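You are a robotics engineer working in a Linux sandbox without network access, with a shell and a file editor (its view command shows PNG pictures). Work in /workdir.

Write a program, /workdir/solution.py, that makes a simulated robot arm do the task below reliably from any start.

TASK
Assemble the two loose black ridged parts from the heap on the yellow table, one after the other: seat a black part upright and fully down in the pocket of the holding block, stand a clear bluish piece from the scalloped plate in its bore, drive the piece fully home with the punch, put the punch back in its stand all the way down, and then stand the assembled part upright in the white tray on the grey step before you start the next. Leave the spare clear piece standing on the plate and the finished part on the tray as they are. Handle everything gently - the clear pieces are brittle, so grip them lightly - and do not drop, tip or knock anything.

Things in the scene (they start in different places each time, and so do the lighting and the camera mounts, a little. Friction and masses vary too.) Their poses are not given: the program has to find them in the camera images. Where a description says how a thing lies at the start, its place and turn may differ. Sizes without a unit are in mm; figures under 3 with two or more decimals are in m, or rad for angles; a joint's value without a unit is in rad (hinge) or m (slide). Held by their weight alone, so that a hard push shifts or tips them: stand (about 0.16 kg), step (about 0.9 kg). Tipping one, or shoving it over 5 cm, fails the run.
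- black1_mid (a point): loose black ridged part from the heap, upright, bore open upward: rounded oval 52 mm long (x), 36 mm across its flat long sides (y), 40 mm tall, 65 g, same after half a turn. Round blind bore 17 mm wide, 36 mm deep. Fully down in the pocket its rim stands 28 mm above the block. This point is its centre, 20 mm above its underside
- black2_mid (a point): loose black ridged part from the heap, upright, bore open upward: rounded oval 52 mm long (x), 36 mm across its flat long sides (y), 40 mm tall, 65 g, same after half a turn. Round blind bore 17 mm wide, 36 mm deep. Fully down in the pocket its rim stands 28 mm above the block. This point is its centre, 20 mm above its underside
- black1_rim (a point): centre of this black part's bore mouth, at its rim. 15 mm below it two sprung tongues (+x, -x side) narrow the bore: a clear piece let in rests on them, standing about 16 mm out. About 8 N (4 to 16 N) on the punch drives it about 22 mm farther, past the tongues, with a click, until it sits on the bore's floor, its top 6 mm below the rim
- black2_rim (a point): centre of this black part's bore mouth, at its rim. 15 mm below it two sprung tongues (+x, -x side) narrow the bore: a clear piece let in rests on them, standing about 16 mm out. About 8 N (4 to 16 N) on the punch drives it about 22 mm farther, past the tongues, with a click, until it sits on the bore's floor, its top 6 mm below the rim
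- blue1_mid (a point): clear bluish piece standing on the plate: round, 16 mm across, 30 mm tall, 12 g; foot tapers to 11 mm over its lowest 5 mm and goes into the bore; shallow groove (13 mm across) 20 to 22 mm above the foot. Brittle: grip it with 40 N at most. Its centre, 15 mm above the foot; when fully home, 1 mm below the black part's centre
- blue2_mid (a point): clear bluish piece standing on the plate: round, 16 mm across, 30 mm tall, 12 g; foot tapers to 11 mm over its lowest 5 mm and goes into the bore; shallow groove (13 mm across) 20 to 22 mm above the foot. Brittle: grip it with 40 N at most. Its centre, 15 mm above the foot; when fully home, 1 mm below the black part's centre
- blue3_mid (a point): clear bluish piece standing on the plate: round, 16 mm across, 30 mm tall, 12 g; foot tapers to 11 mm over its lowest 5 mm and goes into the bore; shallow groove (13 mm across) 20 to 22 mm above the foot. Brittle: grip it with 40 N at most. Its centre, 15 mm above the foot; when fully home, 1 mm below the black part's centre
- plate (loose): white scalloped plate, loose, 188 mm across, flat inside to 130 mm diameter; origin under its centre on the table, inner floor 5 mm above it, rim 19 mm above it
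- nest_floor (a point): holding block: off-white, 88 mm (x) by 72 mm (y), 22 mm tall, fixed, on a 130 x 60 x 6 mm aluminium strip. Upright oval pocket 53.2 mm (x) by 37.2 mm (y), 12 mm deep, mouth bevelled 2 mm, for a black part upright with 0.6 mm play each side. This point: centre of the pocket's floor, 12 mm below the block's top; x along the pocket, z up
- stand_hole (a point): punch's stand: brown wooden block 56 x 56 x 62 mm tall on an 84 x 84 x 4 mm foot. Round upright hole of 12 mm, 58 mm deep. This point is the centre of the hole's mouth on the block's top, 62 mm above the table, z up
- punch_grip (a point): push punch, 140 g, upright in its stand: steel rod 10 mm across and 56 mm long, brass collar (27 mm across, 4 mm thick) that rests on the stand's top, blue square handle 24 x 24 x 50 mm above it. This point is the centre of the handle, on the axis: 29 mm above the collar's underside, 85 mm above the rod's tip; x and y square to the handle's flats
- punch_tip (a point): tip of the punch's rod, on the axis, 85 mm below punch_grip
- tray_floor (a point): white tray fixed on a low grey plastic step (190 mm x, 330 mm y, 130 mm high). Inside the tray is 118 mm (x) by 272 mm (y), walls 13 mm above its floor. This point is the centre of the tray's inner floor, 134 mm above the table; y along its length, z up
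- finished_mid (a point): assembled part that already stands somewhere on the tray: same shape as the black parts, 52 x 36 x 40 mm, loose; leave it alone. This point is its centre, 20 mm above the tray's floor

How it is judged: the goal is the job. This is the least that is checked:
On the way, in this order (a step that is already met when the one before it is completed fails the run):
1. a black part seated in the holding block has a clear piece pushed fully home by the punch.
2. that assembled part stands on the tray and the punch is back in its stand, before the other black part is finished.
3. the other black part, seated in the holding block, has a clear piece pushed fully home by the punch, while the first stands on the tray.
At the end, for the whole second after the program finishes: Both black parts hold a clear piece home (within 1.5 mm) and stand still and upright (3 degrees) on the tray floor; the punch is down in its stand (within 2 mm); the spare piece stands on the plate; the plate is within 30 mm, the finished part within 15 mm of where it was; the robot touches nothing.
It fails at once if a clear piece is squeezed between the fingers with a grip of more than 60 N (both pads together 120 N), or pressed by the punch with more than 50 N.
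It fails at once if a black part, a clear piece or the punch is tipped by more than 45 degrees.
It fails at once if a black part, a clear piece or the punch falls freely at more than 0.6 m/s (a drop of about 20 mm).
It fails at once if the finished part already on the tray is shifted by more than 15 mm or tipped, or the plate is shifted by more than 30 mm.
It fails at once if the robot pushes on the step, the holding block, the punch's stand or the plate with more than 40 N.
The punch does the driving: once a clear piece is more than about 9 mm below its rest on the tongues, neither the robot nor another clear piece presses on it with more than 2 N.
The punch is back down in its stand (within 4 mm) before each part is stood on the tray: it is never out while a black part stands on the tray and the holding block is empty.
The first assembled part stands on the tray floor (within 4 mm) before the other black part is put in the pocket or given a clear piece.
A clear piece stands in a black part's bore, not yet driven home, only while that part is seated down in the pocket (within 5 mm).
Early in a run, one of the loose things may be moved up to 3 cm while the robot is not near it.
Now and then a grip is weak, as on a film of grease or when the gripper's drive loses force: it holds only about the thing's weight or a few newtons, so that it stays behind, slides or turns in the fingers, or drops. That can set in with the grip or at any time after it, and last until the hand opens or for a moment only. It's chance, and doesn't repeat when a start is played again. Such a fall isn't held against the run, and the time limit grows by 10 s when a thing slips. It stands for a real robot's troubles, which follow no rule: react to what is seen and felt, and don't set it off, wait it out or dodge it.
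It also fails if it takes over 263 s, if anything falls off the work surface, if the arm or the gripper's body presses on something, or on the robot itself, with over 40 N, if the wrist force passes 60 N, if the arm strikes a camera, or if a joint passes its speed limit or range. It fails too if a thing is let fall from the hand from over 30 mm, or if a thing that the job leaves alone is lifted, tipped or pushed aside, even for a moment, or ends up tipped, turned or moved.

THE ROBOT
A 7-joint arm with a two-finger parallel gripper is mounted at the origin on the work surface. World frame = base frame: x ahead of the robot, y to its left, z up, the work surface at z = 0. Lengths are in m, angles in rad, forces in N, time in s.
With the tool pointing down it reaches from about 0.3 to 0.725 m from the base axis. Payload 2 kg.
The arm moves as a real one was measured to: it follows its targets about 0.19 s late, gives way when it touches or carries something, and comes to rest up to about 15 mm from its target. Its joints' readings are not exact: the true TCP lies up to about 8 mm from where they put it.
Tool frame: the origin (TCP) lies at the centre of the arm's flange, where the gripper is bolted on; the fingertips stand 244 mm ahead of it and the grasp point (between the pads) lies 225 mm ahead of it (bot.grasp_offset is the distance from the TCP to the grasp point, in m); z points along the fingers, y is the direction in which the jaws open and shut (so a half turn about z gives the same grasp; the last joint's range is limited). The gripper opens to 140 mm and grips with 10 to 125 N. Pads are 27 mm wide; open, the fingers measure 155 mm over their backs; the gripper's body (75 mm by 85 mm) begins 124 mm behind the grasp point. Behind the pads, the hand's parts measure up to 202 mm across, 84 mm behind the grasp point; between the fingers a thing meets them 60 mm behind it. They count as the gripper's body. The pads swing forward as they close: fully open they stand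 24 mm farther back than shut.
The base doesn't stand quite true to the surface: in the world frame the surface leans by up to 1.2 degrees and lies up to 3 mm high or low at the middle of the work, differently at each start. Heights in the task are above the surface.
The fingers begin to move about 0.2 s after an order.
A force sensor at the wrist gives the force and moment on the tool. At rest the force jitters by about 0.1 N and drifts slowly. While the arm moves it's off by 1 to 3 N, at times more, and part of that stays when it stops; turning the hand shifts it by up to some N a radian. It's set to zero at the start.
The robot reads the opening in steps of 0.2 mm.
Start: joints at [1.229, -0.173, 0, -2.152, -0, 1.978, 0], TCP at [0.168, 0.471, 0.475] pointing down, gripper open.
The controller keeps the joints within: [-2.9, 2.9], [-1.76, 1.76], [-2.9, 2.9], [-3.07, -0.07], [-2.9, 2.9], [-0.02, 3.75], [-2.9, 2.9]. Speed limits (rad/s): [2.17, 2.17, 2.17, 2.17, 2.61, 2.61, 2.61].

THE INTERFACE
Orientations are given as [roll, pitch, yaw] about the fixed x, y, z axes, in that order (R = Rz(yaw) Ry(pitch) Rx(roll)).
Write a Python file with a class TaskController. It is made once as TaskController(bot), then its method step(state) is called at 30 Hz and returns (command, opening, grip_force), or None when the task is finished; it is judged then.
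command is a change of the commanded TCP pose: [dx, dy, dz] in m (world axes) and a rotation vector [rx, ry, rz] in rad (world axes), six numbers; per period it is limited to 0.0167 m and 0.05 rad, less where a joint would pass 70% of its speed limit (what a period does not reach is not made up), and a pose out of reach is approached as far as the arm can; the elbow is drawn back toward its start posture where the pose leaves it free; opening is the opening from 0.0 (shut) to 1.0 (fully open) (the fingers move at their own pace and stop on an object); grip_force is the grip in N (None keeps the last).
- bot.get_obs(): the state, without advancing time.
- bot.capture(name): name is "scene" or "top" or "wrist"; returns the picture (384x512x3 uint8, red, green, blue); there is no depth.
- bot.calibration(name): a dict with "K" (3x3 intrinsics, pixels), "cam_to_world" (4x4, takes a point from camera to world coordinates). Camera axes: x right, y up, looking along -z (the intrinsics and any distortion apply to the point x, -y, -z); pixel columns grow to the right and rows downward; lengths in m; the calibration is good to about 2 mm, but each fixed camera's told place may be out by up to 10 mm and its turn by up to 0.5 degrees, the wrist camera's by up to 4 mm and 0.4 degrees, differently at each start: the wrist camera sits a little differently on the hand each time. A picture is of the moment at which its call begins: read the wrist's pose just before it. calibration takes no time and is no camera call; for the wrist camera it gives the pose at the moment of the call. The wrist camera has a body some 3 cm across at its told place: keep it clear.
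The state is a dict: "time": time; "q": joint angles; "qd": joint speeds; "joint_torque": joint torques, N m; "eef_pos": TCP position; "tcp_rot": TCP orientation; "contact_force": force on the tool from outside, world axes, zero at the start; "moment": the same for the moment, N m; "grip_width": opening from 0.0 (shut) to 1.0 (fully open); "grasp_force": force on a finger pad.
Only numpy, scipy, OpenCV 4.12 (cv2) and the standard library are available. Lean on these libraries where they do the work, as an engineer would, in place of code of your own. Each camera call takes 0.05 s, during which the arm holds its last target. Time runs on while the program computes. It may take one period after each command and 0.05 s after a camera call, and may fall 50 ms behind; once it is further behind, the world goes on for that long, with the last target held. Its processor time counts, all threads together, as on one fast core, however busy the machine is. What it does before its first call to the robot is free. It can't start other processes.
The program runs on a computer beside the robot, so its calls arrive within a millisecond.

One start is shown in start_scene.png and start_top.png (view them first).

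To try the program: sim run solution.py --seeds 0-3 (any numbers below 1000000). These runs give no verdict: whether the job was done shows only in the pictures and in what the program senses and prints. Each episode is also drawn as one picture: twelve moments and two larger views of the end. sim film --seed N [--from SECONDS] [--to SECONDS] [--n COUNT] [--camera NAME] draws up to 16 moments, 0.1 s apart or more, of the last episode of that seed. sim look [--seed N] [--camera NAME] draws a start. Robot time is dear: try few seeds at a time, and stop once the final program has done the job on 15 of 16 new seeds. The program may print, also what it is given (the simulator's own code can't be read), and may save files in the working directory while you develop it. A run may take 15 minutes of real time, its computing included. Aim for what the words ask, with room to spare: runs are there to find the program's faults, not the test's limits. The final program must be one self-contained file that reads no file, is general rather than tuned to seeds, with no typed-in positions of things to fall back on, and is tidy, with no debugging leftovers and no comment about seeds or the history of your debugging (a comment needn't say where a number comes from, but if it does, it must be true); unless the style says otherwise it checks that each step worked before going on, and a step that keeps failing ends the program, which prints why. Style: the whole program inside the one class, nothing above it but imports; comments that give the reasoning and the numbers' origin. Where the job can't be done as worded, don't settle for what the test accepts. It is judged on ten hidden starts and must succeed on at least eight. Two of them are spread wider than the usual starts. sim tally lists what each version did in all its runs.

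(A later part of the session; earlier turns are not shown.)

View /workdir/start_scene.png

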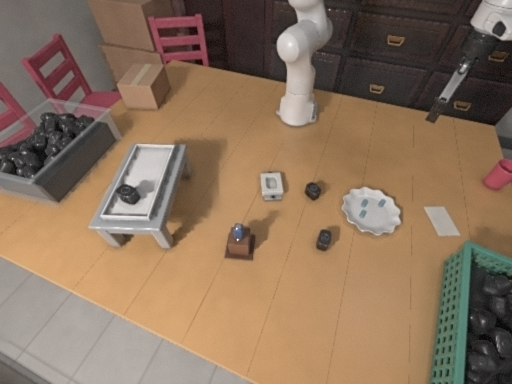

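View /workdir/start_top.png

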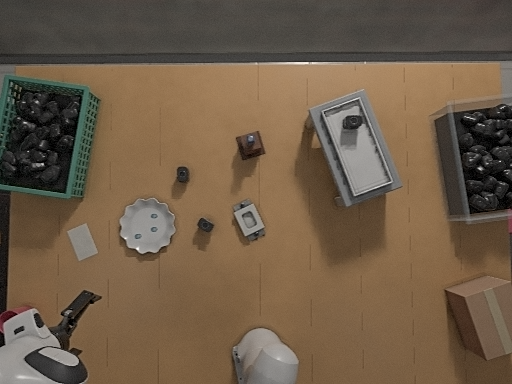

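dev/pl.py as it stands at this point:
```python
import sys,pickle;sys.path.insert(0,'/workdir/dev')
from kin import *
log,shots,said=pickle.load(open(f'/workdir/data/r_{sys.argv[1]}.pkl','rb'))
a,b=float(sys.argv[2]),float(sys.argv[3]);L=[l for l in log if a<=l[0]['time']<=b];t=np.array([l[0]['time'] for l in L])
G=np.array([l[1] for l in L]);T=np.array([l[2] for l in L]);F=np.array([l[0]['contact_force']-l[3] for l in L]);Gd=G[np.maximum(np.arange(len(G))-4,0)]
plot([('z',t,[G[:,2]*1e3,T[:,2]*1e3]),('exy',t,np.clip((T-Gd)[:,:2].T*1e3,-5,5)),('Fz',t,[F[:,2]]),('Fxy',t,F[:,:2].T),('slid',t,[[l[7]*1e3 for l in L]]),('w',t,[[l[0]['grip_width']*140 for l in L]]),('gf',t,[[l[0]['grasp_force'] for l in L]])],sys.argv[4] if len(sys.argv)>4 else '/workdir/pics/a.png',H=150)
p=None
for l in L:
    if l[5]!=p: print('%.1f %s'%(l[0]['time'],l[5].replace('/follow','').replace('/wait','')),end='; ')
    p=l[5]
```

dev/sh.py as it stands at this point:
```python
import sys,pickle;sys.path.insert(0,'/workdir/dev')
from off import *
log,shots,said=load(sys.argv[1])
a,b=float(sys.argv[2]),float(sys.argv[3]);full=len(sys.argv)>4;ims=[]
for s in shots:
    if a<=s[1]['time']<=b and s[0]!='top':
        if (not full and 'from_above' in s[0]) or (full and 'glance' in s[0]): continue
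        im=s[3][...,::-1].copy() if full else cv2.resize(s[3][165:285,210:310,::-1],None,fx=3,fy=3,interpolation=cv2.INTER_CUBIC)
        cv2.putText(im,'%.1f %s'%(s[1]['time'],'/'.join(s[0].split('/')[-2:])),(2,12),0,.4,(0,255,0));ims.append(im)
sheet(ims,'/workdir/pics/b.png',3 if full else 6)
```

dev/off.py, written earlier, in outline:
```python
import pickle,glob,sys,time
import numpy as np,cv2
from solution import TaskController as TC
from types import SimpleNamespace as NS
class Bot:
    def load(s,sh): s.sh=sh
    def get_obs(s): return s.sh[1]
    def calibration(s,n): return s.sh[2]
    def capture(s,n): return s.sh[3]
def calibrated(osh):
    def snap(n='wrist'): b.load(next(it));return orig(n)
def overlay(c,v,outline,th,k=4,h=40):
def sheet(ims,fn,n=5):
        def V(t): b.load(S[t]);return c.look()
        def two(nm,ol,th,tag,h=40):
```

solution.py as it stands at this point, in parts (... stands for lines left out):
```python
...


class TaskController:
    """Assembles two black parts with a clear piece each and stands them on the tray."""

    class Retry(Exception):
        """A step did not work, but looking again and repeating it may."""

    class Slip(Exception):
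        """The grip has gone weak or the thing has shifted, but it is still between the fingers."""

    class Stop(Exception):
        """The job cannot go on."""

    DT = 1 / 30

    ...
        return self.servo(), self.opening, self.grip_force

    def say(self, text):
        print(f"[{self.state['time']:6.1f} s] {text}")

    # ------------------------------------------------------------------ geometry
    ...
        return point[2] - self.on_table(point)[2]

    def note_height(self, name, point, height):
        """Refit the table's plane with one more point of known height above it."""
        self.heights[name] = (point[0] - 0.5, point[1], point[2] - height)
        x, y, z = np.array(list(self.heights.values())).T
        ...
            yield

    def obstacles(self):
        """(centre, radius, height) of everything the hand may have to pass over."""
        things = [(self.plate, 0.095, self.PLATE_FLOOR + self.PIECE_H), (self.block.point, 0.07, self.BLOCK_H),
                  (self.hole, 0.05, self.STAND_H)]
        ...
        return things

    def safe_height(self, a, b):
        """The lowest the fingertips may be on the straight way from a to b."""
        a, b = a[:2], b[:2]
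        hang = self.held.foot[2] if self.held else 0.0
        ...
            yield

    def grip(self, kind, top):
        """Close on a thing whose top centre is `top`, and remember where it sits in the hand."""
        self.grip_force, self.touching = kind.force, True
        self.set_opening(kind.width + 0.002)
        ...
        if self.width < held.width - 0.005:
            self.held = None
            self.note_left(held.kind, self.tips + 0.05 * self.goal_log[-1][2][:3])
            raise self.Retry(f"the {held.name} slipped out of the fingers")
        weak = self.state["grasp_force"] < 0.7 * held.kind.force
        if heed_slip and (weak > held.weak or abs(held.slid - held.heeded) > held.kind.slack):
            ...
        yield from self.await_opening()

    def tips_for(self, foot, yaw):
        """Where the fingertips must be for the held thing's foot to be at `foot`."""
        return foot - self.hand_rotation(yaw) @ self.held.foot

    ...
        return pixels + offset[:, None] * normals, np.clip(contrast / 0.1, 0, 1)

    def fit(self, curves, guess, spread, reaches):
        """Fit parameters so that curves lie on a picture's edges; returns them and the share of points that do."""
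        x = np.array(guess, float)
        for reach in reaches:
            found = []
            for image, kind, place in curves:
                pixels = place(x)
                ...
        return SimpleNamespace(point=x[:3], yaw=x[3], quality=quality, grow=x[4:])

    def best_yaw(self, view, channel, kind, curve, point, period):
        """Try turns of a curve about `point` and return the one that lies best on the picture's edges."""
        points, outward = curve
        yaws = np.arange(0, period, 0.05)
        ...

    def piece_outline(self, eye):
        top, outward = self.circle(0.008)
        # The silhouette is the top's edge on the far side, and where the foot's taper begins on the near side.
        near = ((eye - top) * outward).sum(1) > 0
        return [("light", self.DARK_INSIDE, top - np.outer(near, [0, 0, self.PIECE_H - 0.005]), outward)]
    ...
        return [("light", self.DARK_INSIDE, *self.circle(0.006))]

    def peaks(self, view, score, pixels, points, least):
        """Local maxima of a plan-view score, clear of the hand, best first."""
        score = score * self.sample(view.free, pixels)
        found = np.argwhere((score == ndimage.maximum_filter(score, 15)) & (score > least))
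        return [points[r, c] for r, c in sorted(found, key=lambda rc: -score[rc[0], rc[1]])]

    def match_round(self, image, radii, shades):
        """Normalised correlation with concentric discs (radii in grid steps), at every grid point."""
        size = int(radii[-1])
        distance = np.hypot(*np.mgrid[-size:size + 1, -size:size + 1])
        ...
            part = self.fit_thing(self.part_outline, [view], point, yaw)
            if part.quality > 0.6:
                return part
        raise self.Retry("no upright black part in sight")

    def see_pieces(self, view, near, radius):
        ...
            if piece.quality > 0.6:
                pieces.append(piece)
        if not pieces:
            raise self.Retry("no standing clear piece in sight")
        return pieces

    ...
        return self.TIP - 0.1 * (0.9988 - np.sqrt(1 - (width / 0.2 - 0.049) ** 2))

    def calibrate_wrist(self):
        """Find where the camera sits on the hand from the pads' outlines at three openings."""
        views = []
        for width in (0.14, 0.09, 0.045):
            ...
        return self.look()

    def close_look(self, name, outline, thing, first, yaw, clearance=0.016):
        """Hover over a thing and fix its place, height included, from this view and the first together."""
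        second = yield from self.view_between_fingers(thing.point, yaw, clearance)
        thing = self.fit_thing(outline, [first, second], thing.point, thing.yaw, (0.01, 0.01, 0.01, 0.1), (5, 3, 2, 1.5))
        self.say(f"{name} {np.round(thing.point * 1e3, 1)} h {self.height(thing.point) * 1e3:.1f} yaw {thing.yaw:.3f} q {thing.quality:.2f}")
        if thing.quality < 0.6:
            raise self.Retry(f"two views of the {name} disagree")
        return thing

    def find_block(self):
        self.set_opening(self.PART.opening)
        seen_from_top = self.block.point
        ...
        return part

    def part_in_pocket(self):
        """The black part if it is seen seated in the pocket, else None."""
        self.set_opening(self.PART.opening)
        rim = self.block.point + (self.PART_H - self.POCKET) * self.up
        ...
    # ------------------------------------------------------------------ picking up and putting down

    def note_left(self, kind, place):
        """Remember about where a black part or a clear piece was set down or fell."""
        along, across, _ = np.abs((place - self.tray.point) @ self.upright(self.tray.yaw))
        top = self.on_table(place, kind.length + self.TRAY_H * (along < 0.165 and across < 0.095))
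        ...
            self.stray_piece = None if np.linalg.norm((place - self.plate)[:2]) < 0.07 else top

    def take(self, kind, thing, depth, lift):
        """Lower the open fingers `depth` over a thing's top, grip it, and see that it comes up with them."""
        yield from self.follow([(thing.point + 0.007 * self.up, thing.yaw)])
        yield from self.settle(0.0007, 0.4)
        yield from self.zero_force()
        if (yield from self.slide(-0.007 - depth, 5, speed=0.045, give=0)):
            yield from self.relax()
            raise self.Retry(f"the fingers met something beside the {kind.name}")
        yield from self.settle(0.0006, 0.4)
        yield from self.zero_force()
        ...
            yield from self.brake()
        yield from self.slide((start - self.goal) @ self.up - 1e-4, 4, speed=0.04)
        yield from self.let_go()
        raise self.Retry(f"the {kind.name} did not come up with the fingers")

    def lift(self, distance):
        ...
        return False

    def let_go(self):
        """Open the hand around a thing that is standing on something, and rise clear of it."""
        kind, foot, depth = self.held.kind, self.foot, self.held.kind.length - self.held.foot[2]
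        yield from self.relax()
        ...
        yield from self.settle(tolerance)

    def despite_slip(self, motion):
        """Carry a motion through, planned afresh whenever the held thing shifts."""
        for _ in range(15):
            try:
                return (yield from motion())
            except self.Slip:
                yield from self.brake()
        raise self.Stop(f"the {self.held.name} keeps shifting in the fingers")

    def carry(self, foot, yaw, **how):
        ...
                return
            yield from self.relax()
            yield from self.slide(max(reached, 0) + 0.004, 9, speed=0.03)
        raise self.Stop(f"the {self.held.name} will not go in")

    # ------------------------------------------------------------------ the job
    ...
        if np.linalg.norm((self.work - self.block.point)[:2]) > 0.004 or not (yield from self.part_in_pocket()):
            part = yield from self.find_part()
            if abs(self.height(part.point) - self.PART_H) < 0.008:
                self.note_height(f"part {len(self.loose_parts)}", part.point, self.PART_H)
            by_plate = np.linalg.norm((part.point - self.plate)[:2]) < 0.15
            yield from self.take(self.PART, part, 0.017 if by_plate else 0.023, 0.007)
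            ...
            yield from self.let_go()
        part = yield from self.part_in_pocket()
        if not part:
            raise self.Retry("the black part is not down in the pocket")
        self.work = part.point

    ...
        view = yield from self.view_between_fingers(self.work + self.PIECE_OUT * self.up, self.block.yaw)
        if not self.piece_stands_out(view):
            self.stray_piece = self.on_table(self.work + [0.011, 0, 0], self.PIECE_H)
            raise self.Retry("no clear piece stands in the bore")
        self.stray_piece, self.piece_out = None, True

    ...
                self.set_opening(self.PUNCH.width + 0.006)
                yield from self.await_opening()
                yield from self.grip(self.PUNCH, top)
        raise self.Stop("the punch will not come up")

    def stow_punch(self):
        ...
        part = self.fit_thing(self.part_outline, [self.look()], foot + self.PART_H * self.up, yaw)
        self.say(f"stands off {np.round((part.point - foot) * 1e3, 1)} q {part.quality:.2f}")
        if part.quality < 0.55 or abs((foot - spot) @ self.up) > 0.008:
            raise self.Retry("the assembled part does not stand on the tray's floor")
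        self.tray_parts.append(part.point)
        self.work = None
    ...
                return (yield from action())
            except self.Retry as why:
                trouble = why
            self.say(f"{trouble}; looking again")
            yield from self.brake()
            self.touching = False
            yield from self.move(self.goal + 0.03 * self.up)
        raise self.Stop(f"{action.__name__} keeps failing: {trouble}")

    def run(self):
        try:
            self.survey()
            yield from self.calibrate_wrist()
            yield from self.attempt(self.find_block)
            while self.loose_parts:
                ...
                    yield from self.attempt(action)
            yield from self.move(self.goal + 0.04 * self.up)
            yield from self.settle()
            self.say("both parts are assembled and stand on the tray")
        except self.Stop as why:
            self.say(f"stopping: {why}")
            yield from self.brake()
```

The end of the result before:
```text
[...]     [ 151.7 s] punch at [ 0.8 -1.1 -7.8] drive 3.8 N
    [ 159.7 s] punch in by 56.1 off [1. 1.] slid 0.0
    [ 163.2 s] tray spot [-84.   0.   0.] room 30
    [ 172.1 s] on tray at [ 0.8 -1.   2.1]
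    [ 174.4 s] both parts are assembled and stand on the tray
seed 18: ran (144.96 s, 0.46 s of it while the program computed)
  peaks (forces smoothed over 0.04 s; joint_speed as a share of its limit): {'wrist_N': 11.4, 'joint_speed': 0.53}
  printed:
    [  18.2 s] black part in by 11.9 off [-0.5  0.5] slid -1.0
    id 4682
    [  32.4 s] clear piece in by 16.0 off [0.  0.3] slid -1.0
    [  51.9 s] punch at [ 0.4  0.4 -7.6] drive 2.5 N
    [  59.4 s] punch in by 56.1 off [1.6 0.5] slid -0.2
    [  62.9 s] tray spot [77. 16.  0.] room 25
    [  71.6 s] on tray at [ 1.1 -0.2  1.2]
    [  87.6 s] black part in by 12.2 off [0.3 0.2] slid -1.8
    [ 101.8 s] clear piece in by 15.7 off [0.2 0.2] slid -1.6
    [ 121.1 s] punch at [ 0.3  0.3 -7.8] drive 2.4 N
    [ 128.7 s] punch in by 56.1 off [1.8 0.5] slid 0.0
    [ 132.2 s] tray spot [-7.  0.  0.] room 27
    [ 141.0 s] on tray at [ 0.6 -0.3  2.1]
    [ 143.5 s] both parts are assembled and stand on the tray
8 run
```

```bash
cd /workdir; python3 dev/pl.py 2c2f 47 63 | sed 's/attempt.drive_piece.//g'; python3 dev/sh.py 2c2f 48.8 55; sim film --seed 8 --from 49 --to 56 --n 16 --camera scene
```

View /workdir/pics/a.png

View /workdir/pics/b.png

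```text
47.0 press/hover/travel; 49.5 withdraw_punch/relax; 49.6 withdraw_punch/lift/slide; 49.8 withdraw_punch/slide; 49.8 withdraw_punch/relax; 50.0 withdraw_punch/await_opening; 50.3 withdraw_punch/grip; 50.9 withdraw_punch/relax; 51.2 withdraw_punch/lift/slide; 51.3 withdraw_punch/slide; 51.3 withdraw_punch/relax; 51.5 withdraw_punch/await_opening; 51.8 withdraw_punch/grip; 52.4 withdraw_punch/relax; 52.7 withdraw_punch/lift/slide; 53.0 withdraw_punch/lift; 53.1 withdraw_punch/lift/slide; 53.5 stow_punch/despite_slip/hover/travel; 56.7 stow_punch/despite_slip/hover/settle; 56.9 stow_punch/insert/despite_slip/hover/travel; 57.9 stow_punch/insert/despite_slip/hover/settle; 58.1 stow_punch/insert/despite_slip/hover/settle; 58.3 stow_punch/insert/zero_force; 58.5 stow_punch/insert/slide; 61.3 stow_punch/let_go/relax; 61.5 stow_punch/let_go/release/await_opening; 61.8 stow_punch/let_go/move; 62.3 attempt/move; 62.8 find_punch/view_from_above/travel; picture: /workdir/pics/part_0_8.png
```

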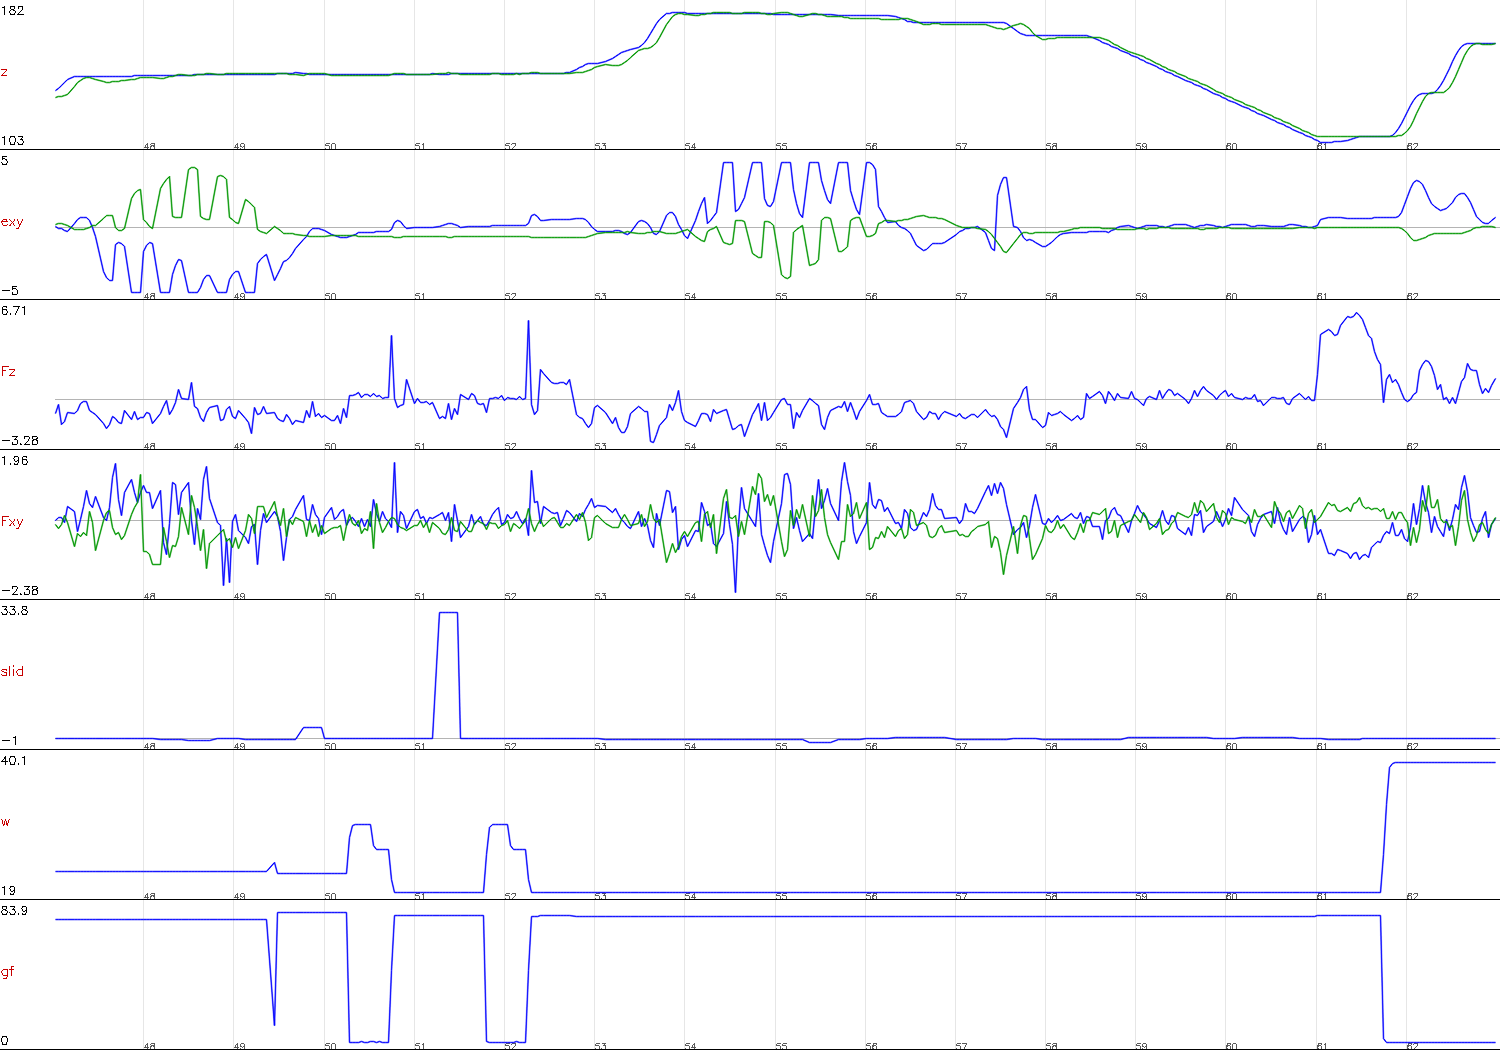

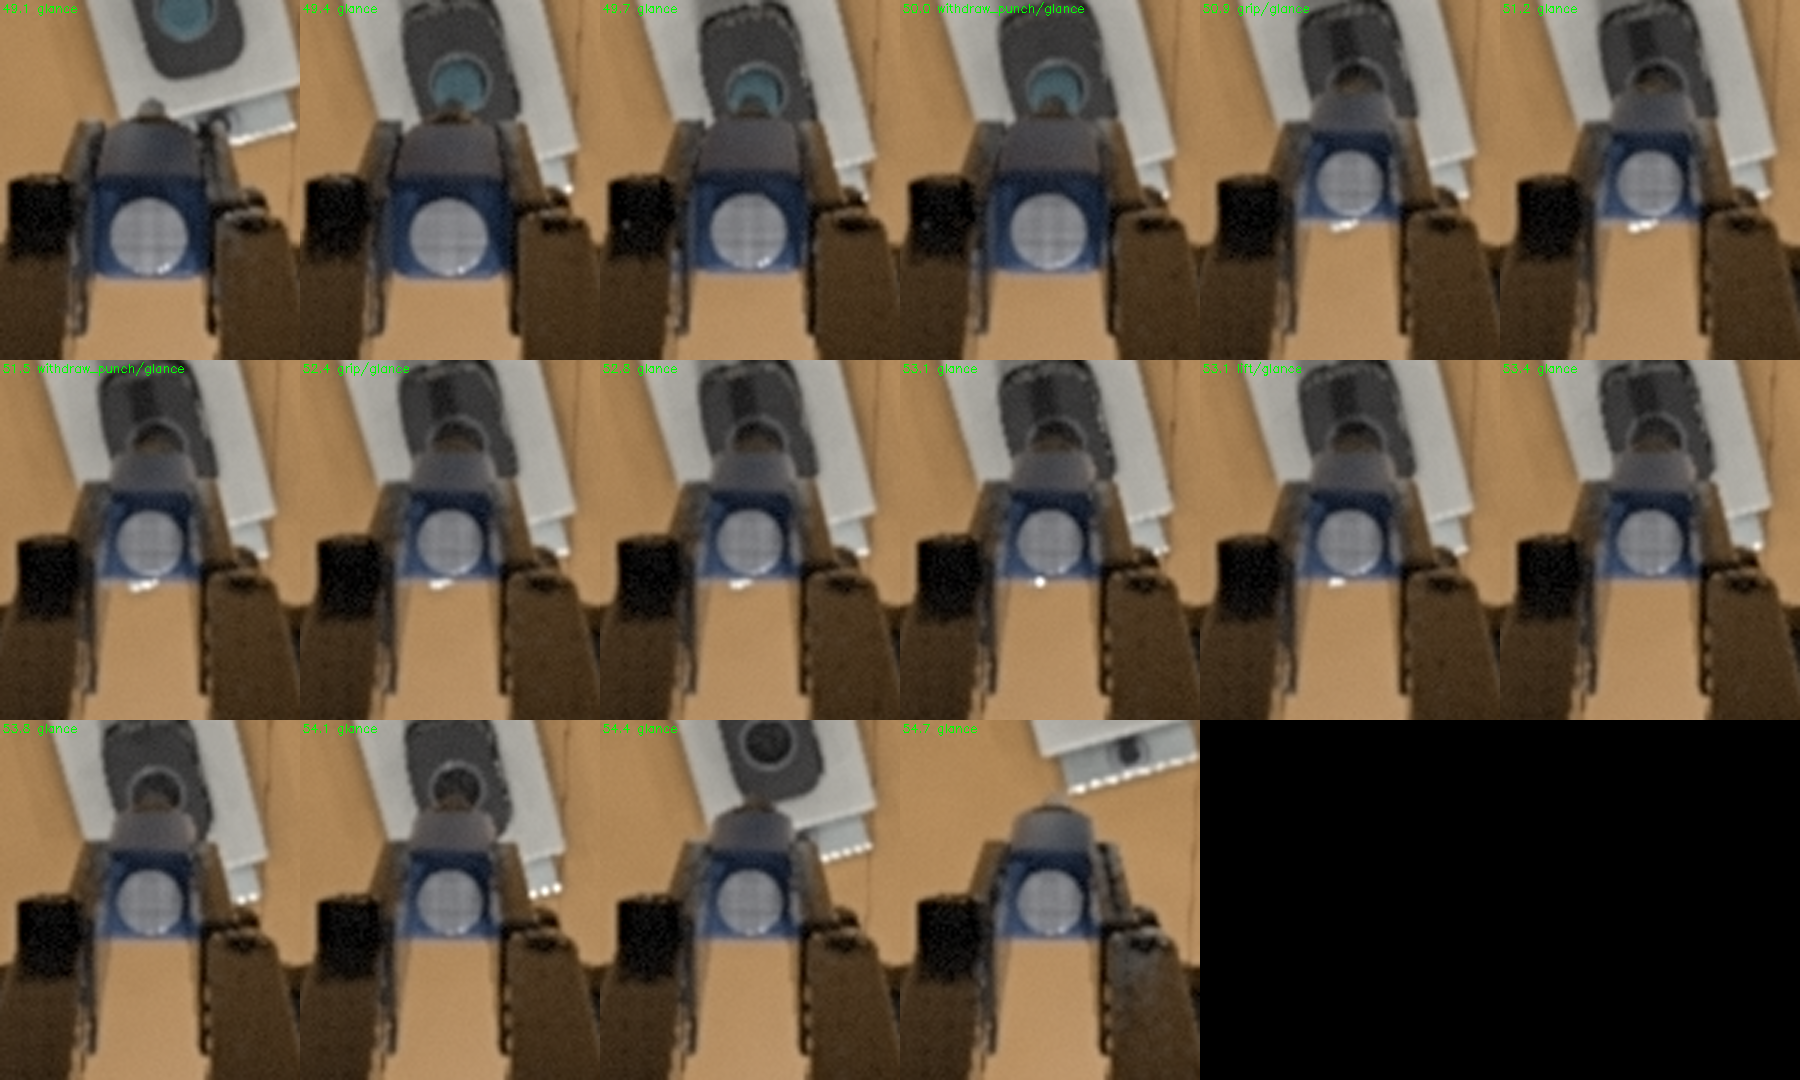

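```bash
cd /workdir; cp solution.py dev/v2_solution.py; cat > solution.py <<'E'
import itertools
from types import SimpleNamespace

import cv2
import numpy as np
from scipy import ndimage
from scipy.optimize import least_squares
from scipy.spatial.transform import Rotation


class TaskController:
    """Assembles two black parts with a clear piece each and stands them on the tray.

    The top camera says roughly where things are. The wrist camera, calibrated on the fingers, fixes each
    thing from two views just before it is handled. A servo that cancels the arm's lag and friction brings
    the fingertips to about half a millimetre, and every insertion ends on the force sensor. While a thing
    is held, the pad force and the wrist camera watch for a slip.

    The job is written as generators: each `yield` is one control period, in which `servo` steers the
    fingertips to `goal` with the hand square to the table and turned by `yaw`. Things are located by the
    centre of their top. Lengths are in m.
    """

    class Retry(Exception):
        """A step did not work and the hand is empty; looking again and repeating the step may help."""

    class Slip(Exception):
        """The grip has gone weak or the thing has shifted, but it is still between the fingers."""

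    class Stop(Exception):
        """The job cannot go on."""

    DT = 1 / 30

    # The Franka Panda's link table (modified DH); it reproduces the TCP pose this arm reports.
    DH_A = (0, 0, 0, 0.0825, -0.0825, 0, 0.088)
    DH_D = (0.333, 0, 0.316, 0, 0.384, 0, 0.107)
    DH_ALPHA = np.array([0, -1, 1, 1, -1, 1, 1]) * np.pi / 2
    # True joint angle minus its reading, from a bundle adjustment of wrist pictures of the holding block.
    # Things are measured from close to where they are handled, so little depends on it being exact.
    JOINT_OFFSET = np.array([0, -3.3, 2.7, -3.2, 12.0, -4.7, -9.1]) * 1e-3
    # The arm's own springs, dampers, dry friction and leftover weight, rounded from a fit to its joint torques.
    K_JOINT = np.array([40, 30, 50, 25, 35, 25, 10.0])
    K_TOOL = np.array([400, 400, 400, 15, 15, 15.0])
    D_JOINT = np.array([4, 6, 5, 5, 3, 2, 1.0])
    D_TOOL = np.array([37, 37, 37, 2, 2, 2.0])
    FRICTION = np.array([0.85, 1.1, 0.82, 0.75, 0.8, 0.65, 0.32])
    TORQUE_BIAS = np.array([0, -0.55, 0, 0.55, 0, 0.1, 0])
    # Inertia felt at the tool, and the joint error at which friction is mostly cancelled. These and the
    # gains in `servo` were tuned on an offline model of the arm built from the figures above.
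    M_TOOL = np.array([6.3, 6.3, 6.3, 0.065, 0.065, 0.065])
    BREAKAWAY_ERROR = np.array([3.5, 1, 3.5, 1, 3.5, 4.5, 5]) * 1e-3

    # From the task's description.
    TIP, STROKE = 0.244, 0.14
    PART_H, PIECE_H, BLOCK_H, POCKET = 0.040, 0.030, 0.022, 0.012
    PLATE_FLOOR, STAND_H, STEP_H, TRAY_H, TRAY_WALL, ROD = 0.005, 0.062, 0.130, 0.134, 0.013, 0.056
    PIECE_OUT, PIECE_HOME = 0.016, -0.006
    # Measured in wrist pictures: the bright ring around a part's bore, the grey cap on the punch's handle,
    # and the punch's length with that cap, which stands 2 mm proud.
    RING_R, CAP_R, PUNCH_H = 0.0104, 0.0079, 0.112

    # How each thing is handled. The opening leaves 7 or 8 mm on either side. `force` is the usual grip and
    # `firmest` the grip once it slips (a piece may take 40 N). `mark` is the radius of the circle on its top
    # that is tracked in the hand, and `slack` the shift that counts as a slip, above that tracking's noise.
    PART = SimpleNamespace(name="black part", width=0.036, length=PART_H, opening=0.051,
                           force=50, firmest=75, mark=RING_R, slack=0.003)
    PIECE = SimpleNamespace(name="clear piece", width=0.016, length=PIECE_H, opening=0.03,
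                            force=25, firmest=34, mark=0.008, slack=0.004)
    PUNCH = SimpleNamespace(name="punch", width=0.024, length=PUNCH_H, opening=0.04,
                            force=80, firmest=115, mark=CAP_R, slack=0.0025)

    # What an outline looks like in a picture, going across it from the inside out.
    BRIGHT_INSIDE, DARK_INSIDE, BRIGHT_LINE = -1, 1, 0

    def __init__(self, bot):
        self.bot = bot
        self.job = self.held = None
        self.opening, self.grip_force = 1.0, 20.0
        self.table, self.level, self.heights = np.zeros(3), np.eye(3), {}
        self.work = None            # the black part being assembled, unless it is in the hand
        self.stray_piece = None     # a clear piece that was left somewhere off the plate
        self.piece_out = False      # a clear piece stands in the bore, not yet driven home
        self.tray_parts = []

    def step(self, state):
        if self.held and state["time"] > self.held.seen_at + 0.3:
            self.glance()
            state = self.bot.get_obs()
        # Camera calls stretch a period; motions run on the clock so that they stay smooth.
        self.dt = np.clip(state["time"] - self.state["time"], self.DT, 0.1) if self.job else self.DT
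        self.state = state
        self.hand, self.jacobian = self.kinematics(state["q"] + self.JOINT_OFFSET)
        if self.job is None:
            self.start_servo()
            self.job = self.run()
        self.force_log = self.force_log[-5:] + [np.array(state["contact_force"])]
        try:
            next(self.job)
        except StopIteration:
            return None
        return self.servo(), self.opening, self.grip_force

    def say(self, text):
        print(f"[{self.state['time']:6.1f} s] {text}")

    # ------------------------------------------------------------------ the job

    def run(self):
        try:
            self.survey()
            yield from self.calibrate_wrist()
            yield from self.attempt(self.find_block)
            while self.loose_parts:
                self.work = self.on_table(self.loose_parts.pop(0), self.PART_H)
                for action in (self.seat_part, self.load_piece, self.drive_piece, self.find_tray, self.deliver):
                    yield from self.attempt(action)
            yield from self.move(self.goal + 0.04 * self.up)
            yield from self.settle(0.003)
            self.say("both parts are assembled and stand on the tray")
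        except self.Stop as why:
            self.say(f"stopping: {why}")
            yield from self.brake()

    def attempt(self, action):
        """Every action starts from what it sees, so after a mishap it can simply be run again."""
        for _ in range(5):
            try:
                return (yield from action())
            except self.Retry as why:
                trouble = why
            self.say(f"{trouble}; looking again")
            yield from self.brake()
            self.touching = False
            yield from self.move(self.goal + 0.02 * self.up)
        raise self.Stop(f"{action.__name__} keeps failing: {trouble}")

    def seat_part(self):
        part = yield from self.part_in_pocket()
        if not part:
            part = yield from self.find_part()
            self.note_height(f"part {len(self.loose_parts)}", part.point, self.PART_H)
            yield from self.take(self.PART, part, self.part_grip_depth(part), 0.008)
            yield from self.carry(self.block.point, self.block.yaw)
            yield from self.put_in_pocket(self.block.yaw)
            part = yield from self.part_in_pocket()
        if not part:
            raise self.Retry("the black part is not down in the pocket")
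        self.work = part.point

    def part_grip_depth(self, part):
        """23 mm leaves the fingertips 5 mm above the block; 17 mm keeps them above the plate's 19 mm rim."""
        fingers = part.point + np.outer((0.025, -0.025), self.upright(part.yaw)[:, 1])
        return 0.017 if min(self.apart(finger, self.plate) for finger in fingers) < 0.14 else 0.023

    def put_in_pocket(self, yaw):
        yield from self.insert(self.block.point, yaw, travel=self.POCKET + 0.005, enough=0.0075, limit=6, stride=0.002)
        yield from self.let_go()

    def load_piece(self):
        if self.stray_piece is None or self.apart(self.stray_piece, self.work) > 0.01:
            piece = yield from self.find_piece()
            # Gripped by its top 13 mm, it reaches the tongues before the fingertips reach the rim. It is let
            # in at most 1 mm past them: driving it is for the punch.
            yield from self.take(self.PIECE, piece, 0.013, 0.008)
            yield from self.carry(self.work, self.block.yaw)
            yield from self.insert(self.work, self.block.yaw, travel=self.PIECE_H - self.PIECE_OUT + 0.001,
                                   enough=0.008, limit=3, stride=0.002, speed=0.014)
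            yield from self.let_go()
        view = yield from self.view_between_fingers(self.work + self.PIECE_OUT * self.up, self.block.yaw)
        if not self.see_piece_in_bore(view):
            self.stray_piece = self.on_table(self.work + [0.011, 0, 0], self.PIECE_H)
            raise self.Retry("no clear piece stands in the bore")
        self.stray_piece, self.piece_out = None, True

    def drive_piece(self):
        punch = yield from self.find_punch()
        if not self.piece_out:
            return
        # Gripped just above the collar, a slipping punch has the longest way to go before it is lost.
        yield from self.take(self.PUNCH, punch, 0.047, self.ROD + 0.006)
        if (yield from self.bring(self.work + self.PIECE_OUT * self.up, self.yaw, tolerated=0.02)):
            try:
                yield from self.press()
            except self.Slip:
                yield from self.steady()
            yield from self.withdraw_punch()
        yield from self.stow_punch()
        if self.piece_out:
            raise self.Retry("the clear piece is not home yet")

    def press(self):
        """Push with the punch until, at the depth of the bore's floor, the force rises well above the tongues'."""
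        def to_go():
            return (self.foot - self.work) @ self.up - self.PIECE_HOME

        yield from self.zero_force()
        tongues = 0.0
        # 28 N is well above the tongues' 16 N and well below the 50 N that a piece can take.
        for _ in self.slide(-0.065, 28, speed=0.015, give=0.001, heed_slip=True):
            yield
            if to_go() > 0.003:
                tongues = max(tongues, self.force @ self.up)
            elif self.force @ self.up > tongues + 8:
                break
        self.glance()
        self.check_grip()
        self.piece_out = abs(to_go()) > 0.005

    def withdraw_punch(self):
        """Lift the punch off the piece. If it stays behind, stand it on the piece for a fresh grip."""
        for _ in range(5):
            yield from self.relax()
            slid = self.held.slid
            try:
                yield from self.lift(max((self.work - self.foot) @ self.up + 0.006, 0.008))
                return
            except self.Slip:
                yield from self.steady()
            if self.held.slid - slid < self.PUNCH.slack:
                continue
            # The fingers open only once the force sensor says that the punch stands on something.
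            yield from self.zero_force()
            if (yield from self.slide(-0.045, 4, speed=0.02)):
                yield from self.relax()
                self.glance()
                top = self.foot + self.PUNCH_H * self.up
                yield from self.release(self.PUNCH.width + 0.006)
                yield from self.grip(self.PUNCH, top)
        raise self.Stop("the punch will not come up")

    def stow_punch(self):
        # The hole leaves 1 mm of play and the stand may have shifted, so look at it from where the punch
        # does not hide it.
        yaw = self.source[1]
        aside = self.hand_rotation(yaw) @ [0.022, 0, 0]
        yield from self.despite_slip(lambda: self.hover(self.hole + aside, yaw, tolerance=0.003, clearance=0.012))
        self.hole = self.see_hole(self.look())
        yield from self.insert(self.hole, yaw, travel=self.ROD + 0.005, enough=self.ROD - 0.005, limit=4,
                               stride=0.0012, speed=0.025)
        yield from self.let_go()
        yield from self.settle(0.003)
        cap = self.hole + (self.PUNCH_H - self.ROD) * self.up
        punch = self.fit_thing(self.punch_outline, [self.look()], cap, yaw, (0.003, 0.003, 0.0003, 0.1))
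        if punch.quality < 0.5 or self.apart(punch.point, cap) > 0.004:
            raise self.Retry("the punch is not seen down in its stand")

    def deliver(self):
        part = (yield from self.part_in_pocket()) or (yield from self.find_part())
        spot = self.tray_spot()
        yaw = self.nearest_angle(self.tray.yaw, self.bearing(spot) + 0.5, np.pi)
        yield from self.take(self.PART, part, self.part_grip_depth(part), self.POCKET + 0.004)
        yield from self.carry(spot, yaw, tolerance=0.002, clearance=0.009)
        yield from self.zero_force()
        yield from self.slide(-0.022, 3, speed=0.015)
        foot = self.foot
        yield from self.let_go()
        yield from self.settle(0.003)
        part = self.fit_thing(self.part_outline, [self.look()], foot + self.PART_H * self.up, yaw)
        # Standing on the tray's wall would put it 13 mm high.
        if part.quality < 0.55 or (foot - spot) @ self.up > 0.009:
            raise self.Retry("the assembled part does not stand on the tray's floor")
        self.tray_parts.append(part)
        self.work = None

    def tray_spot(self):
        """The spot on the tray with most room for the part and the open fingers, and for the part to come."""
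        rotation = self.upright(self.tray.yaw)
        local = np.array(list(itertools.product(np.linspace(-0.104, 0.104, 53), (-0.016, 0, 0.016), (0,))))
        spots = self.tray.point + local @ rotation.T

        def extent(directions, with_fingers):
            along, across = np.abs(directions[..., 0]), np.abs(directions[..., 1])
            oval = ((0.026 * along) ** (4 / 3) + (0.018 * across) ** (4 / 3)) ** 0.75
            return np.maximum(oval, with_fingers * (0.0135 * along + 0.033 * across))

        def gaps(offsets, yaw):
            distance = np.linalg.norm(offsets[..., :2], axis=-1) + 1e-9
            directions = offsets / distance[..., None]
            return distance - extent(directions @ rotation, True) - extent(directions @ self.upright(yaw), False)

        # The tray's ends are 136 mm from its centre and, unlike a neighbour, come to no harm from a touch.
        room = np.min([0.03 - 0.2 * np.abs(local[:, 1]), 2 * (0.11 - np.abs(local[:, 0])),
                       0.765 - np.linalg.norm(spots[:, :2], axis=1)]
                      + [gaps(spots - part.point, part.yaw) for part in self.tray_parts], axis=0)
        if self.loose_parts:
            room = np.minimum(room, np.minimum(gaps(spots[:, None] - spots, self.tray.yaw), room).max(1))
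        best = (room - 0.01 * np.linalg.norm(spots - self.block.point, axis=1)).argmax()
        if room[best] < 0.003:
            raise self.Stop("there is no room on the tray")
        return self.on_table(spots[best], self.TRAY_H)

    # ------------------------------------------------------------------ picking up and putting down

    def take(self, kind, thing, depth, lift):
        """Lower the open fingers `depth` over a thing's top, grip it, and see that it comes up with them."""
        yield from self.follow([(thing.point + 0.007 * self.up, thing.yaw)])
        yield from self.settle(0.0007, 0.4)
        yield from self.zero_force()
        if (yield from self.slide(-0.007 - depth, 5, speed=0.045, give=0)):
            yield from self.relax()
            raise self.Retry(f"the fingers met something beside the {kind.name}")
        yield from self.settle(0.0006, 0.4)
        yield from self.zero_force()
        yield from self.grip(kind, thing.point)
        self.source, start = (self.foot, self.yaw), self.goal
        if kind is self.PART:
            self.work = None
        elif kind is self.PIECE:
            self.stray_piece = None
        try:
            if not (yield from self.lift(lift)):
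                return
        except self.Slip:
            yield from self.brake()
        yield from self.slide((start - self.goal) @ self.up, 4, speed=0.04)
        yield from self.let_go()
        raise self.Retry(f"the {kind.name} did not come up with the fingers")

    def lift(self, distance):
        """Raise the held thing straight; the first 6 mm show whether it follows. True if it is caught."""
        if (yield from self.slide(0.006, 9, speed=0.05, heed_slip=True)):
            return True
        yield from self.wait(0.1)
        self.glance()
        self.check_grip()
        return (yield from self.slide(distance - 0.006, 9, speed=0.05, heed_slip=True))

    def hover(self, foot, yaw, tolerance=0.0005, clearance=0.004):
        yield from self.travel(self.tips_for(foot + clearance * self.up, yaw), yaw)
        yield from self.settle(tolerance)

    def bring(self, foot, yaw, tolerated, **how):
        """Hover the held thing over `foot`. False if the grip stays weak or it has slid more than `tolerated`."""
        for _ in range(4):
            try:
                yield from self.hover(foot, yaw, **how)
                return True
            except self.Slip:
                yield from self.steady()
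            if self.grip_is_weak() or abs(self.held.slid) > tolerated:
                break
        return False

    def carry(self, foot, yaw, **how):
        """Bring a part or piece over `foot`; if it slips, set it down at the nearest safe place instead."""
        name = self.held.name
        if (yield from self.bring(foot, yaw, self.held.kind.slack, **how)):
            return
        grid = np.arange(-0.16, 0.161, 0.01)
        spots = self.goal[:2] + np.array(list(itertools.product(grid, grid)))
        free = np.abs(np.linalg.norm(spots, axis=1) - 0.53) < 0.17
        for centre, radius, top in self.obstacles():
            free &= np.linalg.norm(spots - centre[:2], axis=1) > radius + (0.085 if top > 0.1 else 0.045)
        places = [(foot, yaw), self.source] + [(self.on_table(spot), self.yaw) for spot in spots[free]]
        here = self.foot
        choice = np.argmin([self.apart(place, here) + 0.3 * abs(place[2] - here[2]) + 0.1 * abs(turn - self.yaw)
                            for place, turn in places])
        place, turn = places[choice]
        if choice == 0:
            return (yield from self.despite_slip(lambda: self.hover(foot, yaw, **how)))
        if self.held.kind is self.PART and self.apart(place, self.block.point) < 0.005:
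            yield from self.put_in_pocket(turn)
        else:
            yield from self.despite_slip(lambda: self.travel(self.tips_for(place + 0.006 * self.up, turn), turn))
            yield from self.wait(0.1)
            yield from self.zero_force()
            yield from self.slide(-0.014, 3)
            yield from self.let_go()
        raise self.Retry(f"the {name} is set down for a fresh grip")

    def despite_slip(self, motion):
        """Carry a motion through, planned afresh whenever the held thing shifts."""
        for _ in range(15):
            try:
                return (yield from motion())
            except self.Slip:
                yield from self.steady()
        raise self.Stop(f"the {self.held.name} keeps shifting in the fingers")

    def insert(self, mouth, yaw, travel, enough, limit, stride, speed=0.018):
        """Lower the held thing up to `travel` into an opening; if it stops short of `enough`, feel close by.

        The pads centre a thing along the hand's y, so most of the search runs along x.
        """
        for offset in ((0, 0), (1, 0), (-1, 0), (0, 1), (0, -1), (2, 0), (-2, 0), (3, 0), (-3, 0), (4, 0), (-4, 0)):
            aim = mouth + self.upright(yaw) @ np.r_[offset, 0] * stride
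            if self.apart(self.foot, aim) > 0.0008 or abs((self.foot - aim) @ self.up - 0.004) > 0.002:
                yield from self.despite_slip(lambda: self.hover(aim, yaw))
            yield from self.zero_force()
            yield from self.slide((mouth - self.foot) @ self.up - travel, limit, speed)
            self.glance()
            reached = (mouth - self.foot) @ self.up
            if reached > enough:
                return
            self.say(f"the {self.held.name} went in only {reached * 1e3:.0f} mm")
            yield from self.relax()
            yield from self.slide(max(reached, 0) + 0.004, 9, speed=0.03)
        raise self.Stop(f"the {self.held.name} will not go in")

    def let_go(self):
        """Open the hand around a thing that is standing on something, and rise clear of it."""
        kind, foot, depth = self.held.kind, self.foot, self.held.kind.length - self.held.foot[2]
        yield from self.relax()
        yield from self.release(kind.opening)
        self.note_left(kind, foot)
        self.touching = False
        yield from self.move(self.goal + (depth + 0.016) * self.up)

    def note_left(self, kind, place):
        """Remember about where a black part or a clear piece was set down or fell."""
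        along, across, _ = np.abs((place - self.tray.point) @ self.upright(self.tray.yaw))
        top = self.on_table(place, kind.length + self.TRAY_H * (along < 0.165 and across < 0.095))
        if kind is self.PART:
            self.work = top
        elif kind is self.PIECE:
            self.stray_piece = None if self.apart(place, self.plate) < 0.07 else top

    # ------------------------------------------------------------------ the fingers

    def set_opening(self, width):
        self.opening = width / self.STROKE

    def await_opening(self):
        for _ in range(60):
            if abs(self.width - self.opening * self.STROKE) < 0.001:
                return
            yield

    def release(self, width):
        self.held, self.touching = None, True
        self.set_opening(width)
        yield from self.await_opening()

    def grip(self, kind, top):
        """Close on a thing whose top centre is `top`, and remember where it sits in the hand."""
        self.grip_force, self.touching = kind.force, True
        # Stopping just short first spares the thing a blow from the moving pads.
        self.set_opening(kind.width + 0.002)
        yield from self.wait(0.2)
        self.opening = 0.0
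        yield from self.wait(0.4)
        for _ in range(20):
            if self.state["grasp_force"] > 0.8 * kind.force:
                break
            yield
        # The fingers flex, so a firm grip reads a few millimetres less than the thing's width.
        if self.state["grasp_force"] < 0.7 * kind.force or not -0.007 < self.width - kind.width < 0.002:
            trouble = f"{self.state['grasp_force']:.0f} N at {self.width * 1e3:.0f} mm is no grip on the {kind.name}"
            yield from self.release(kind.opening)
            raise self.Retry(trouble)
        # Relative to the fingertips. Closing centres the thing and squares it up along y, and nothing else.
        rotation = self.hand[:3, :3]
        top = rotation.T @ (top - self.tips) * [1, 0, 1]
        foot = top - kind.length * rotation.T @ self.up * [1, 0, 1]
        self.held = SimpleNamespace(name=kind.name, kind=kind, top=top, gripped_foot=foot, foot=foot,
                                    mark_at=None, slid=0.0, heeded=0.0, weak=False, seen_at=0.0)
        self.glance()

    def glance(self):
        """See how far the held thing has slid toward the fingertips since it was gripped."""
        held, view = self.held, self.snap("wrist")
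        shifts = np.arange(-0.016, 0.004 - held.top[2], 0.0002)
        if held.mark_at is None:
            shifts = shifts[np.abs(shifts) < 0.008]
        points, outward = self.circle(held.kind.mark, count=64)
        if held.kind is self.PIECE:
            # Between the pads only its two ends show: the top's far edge and, nearer the camera, the foot.
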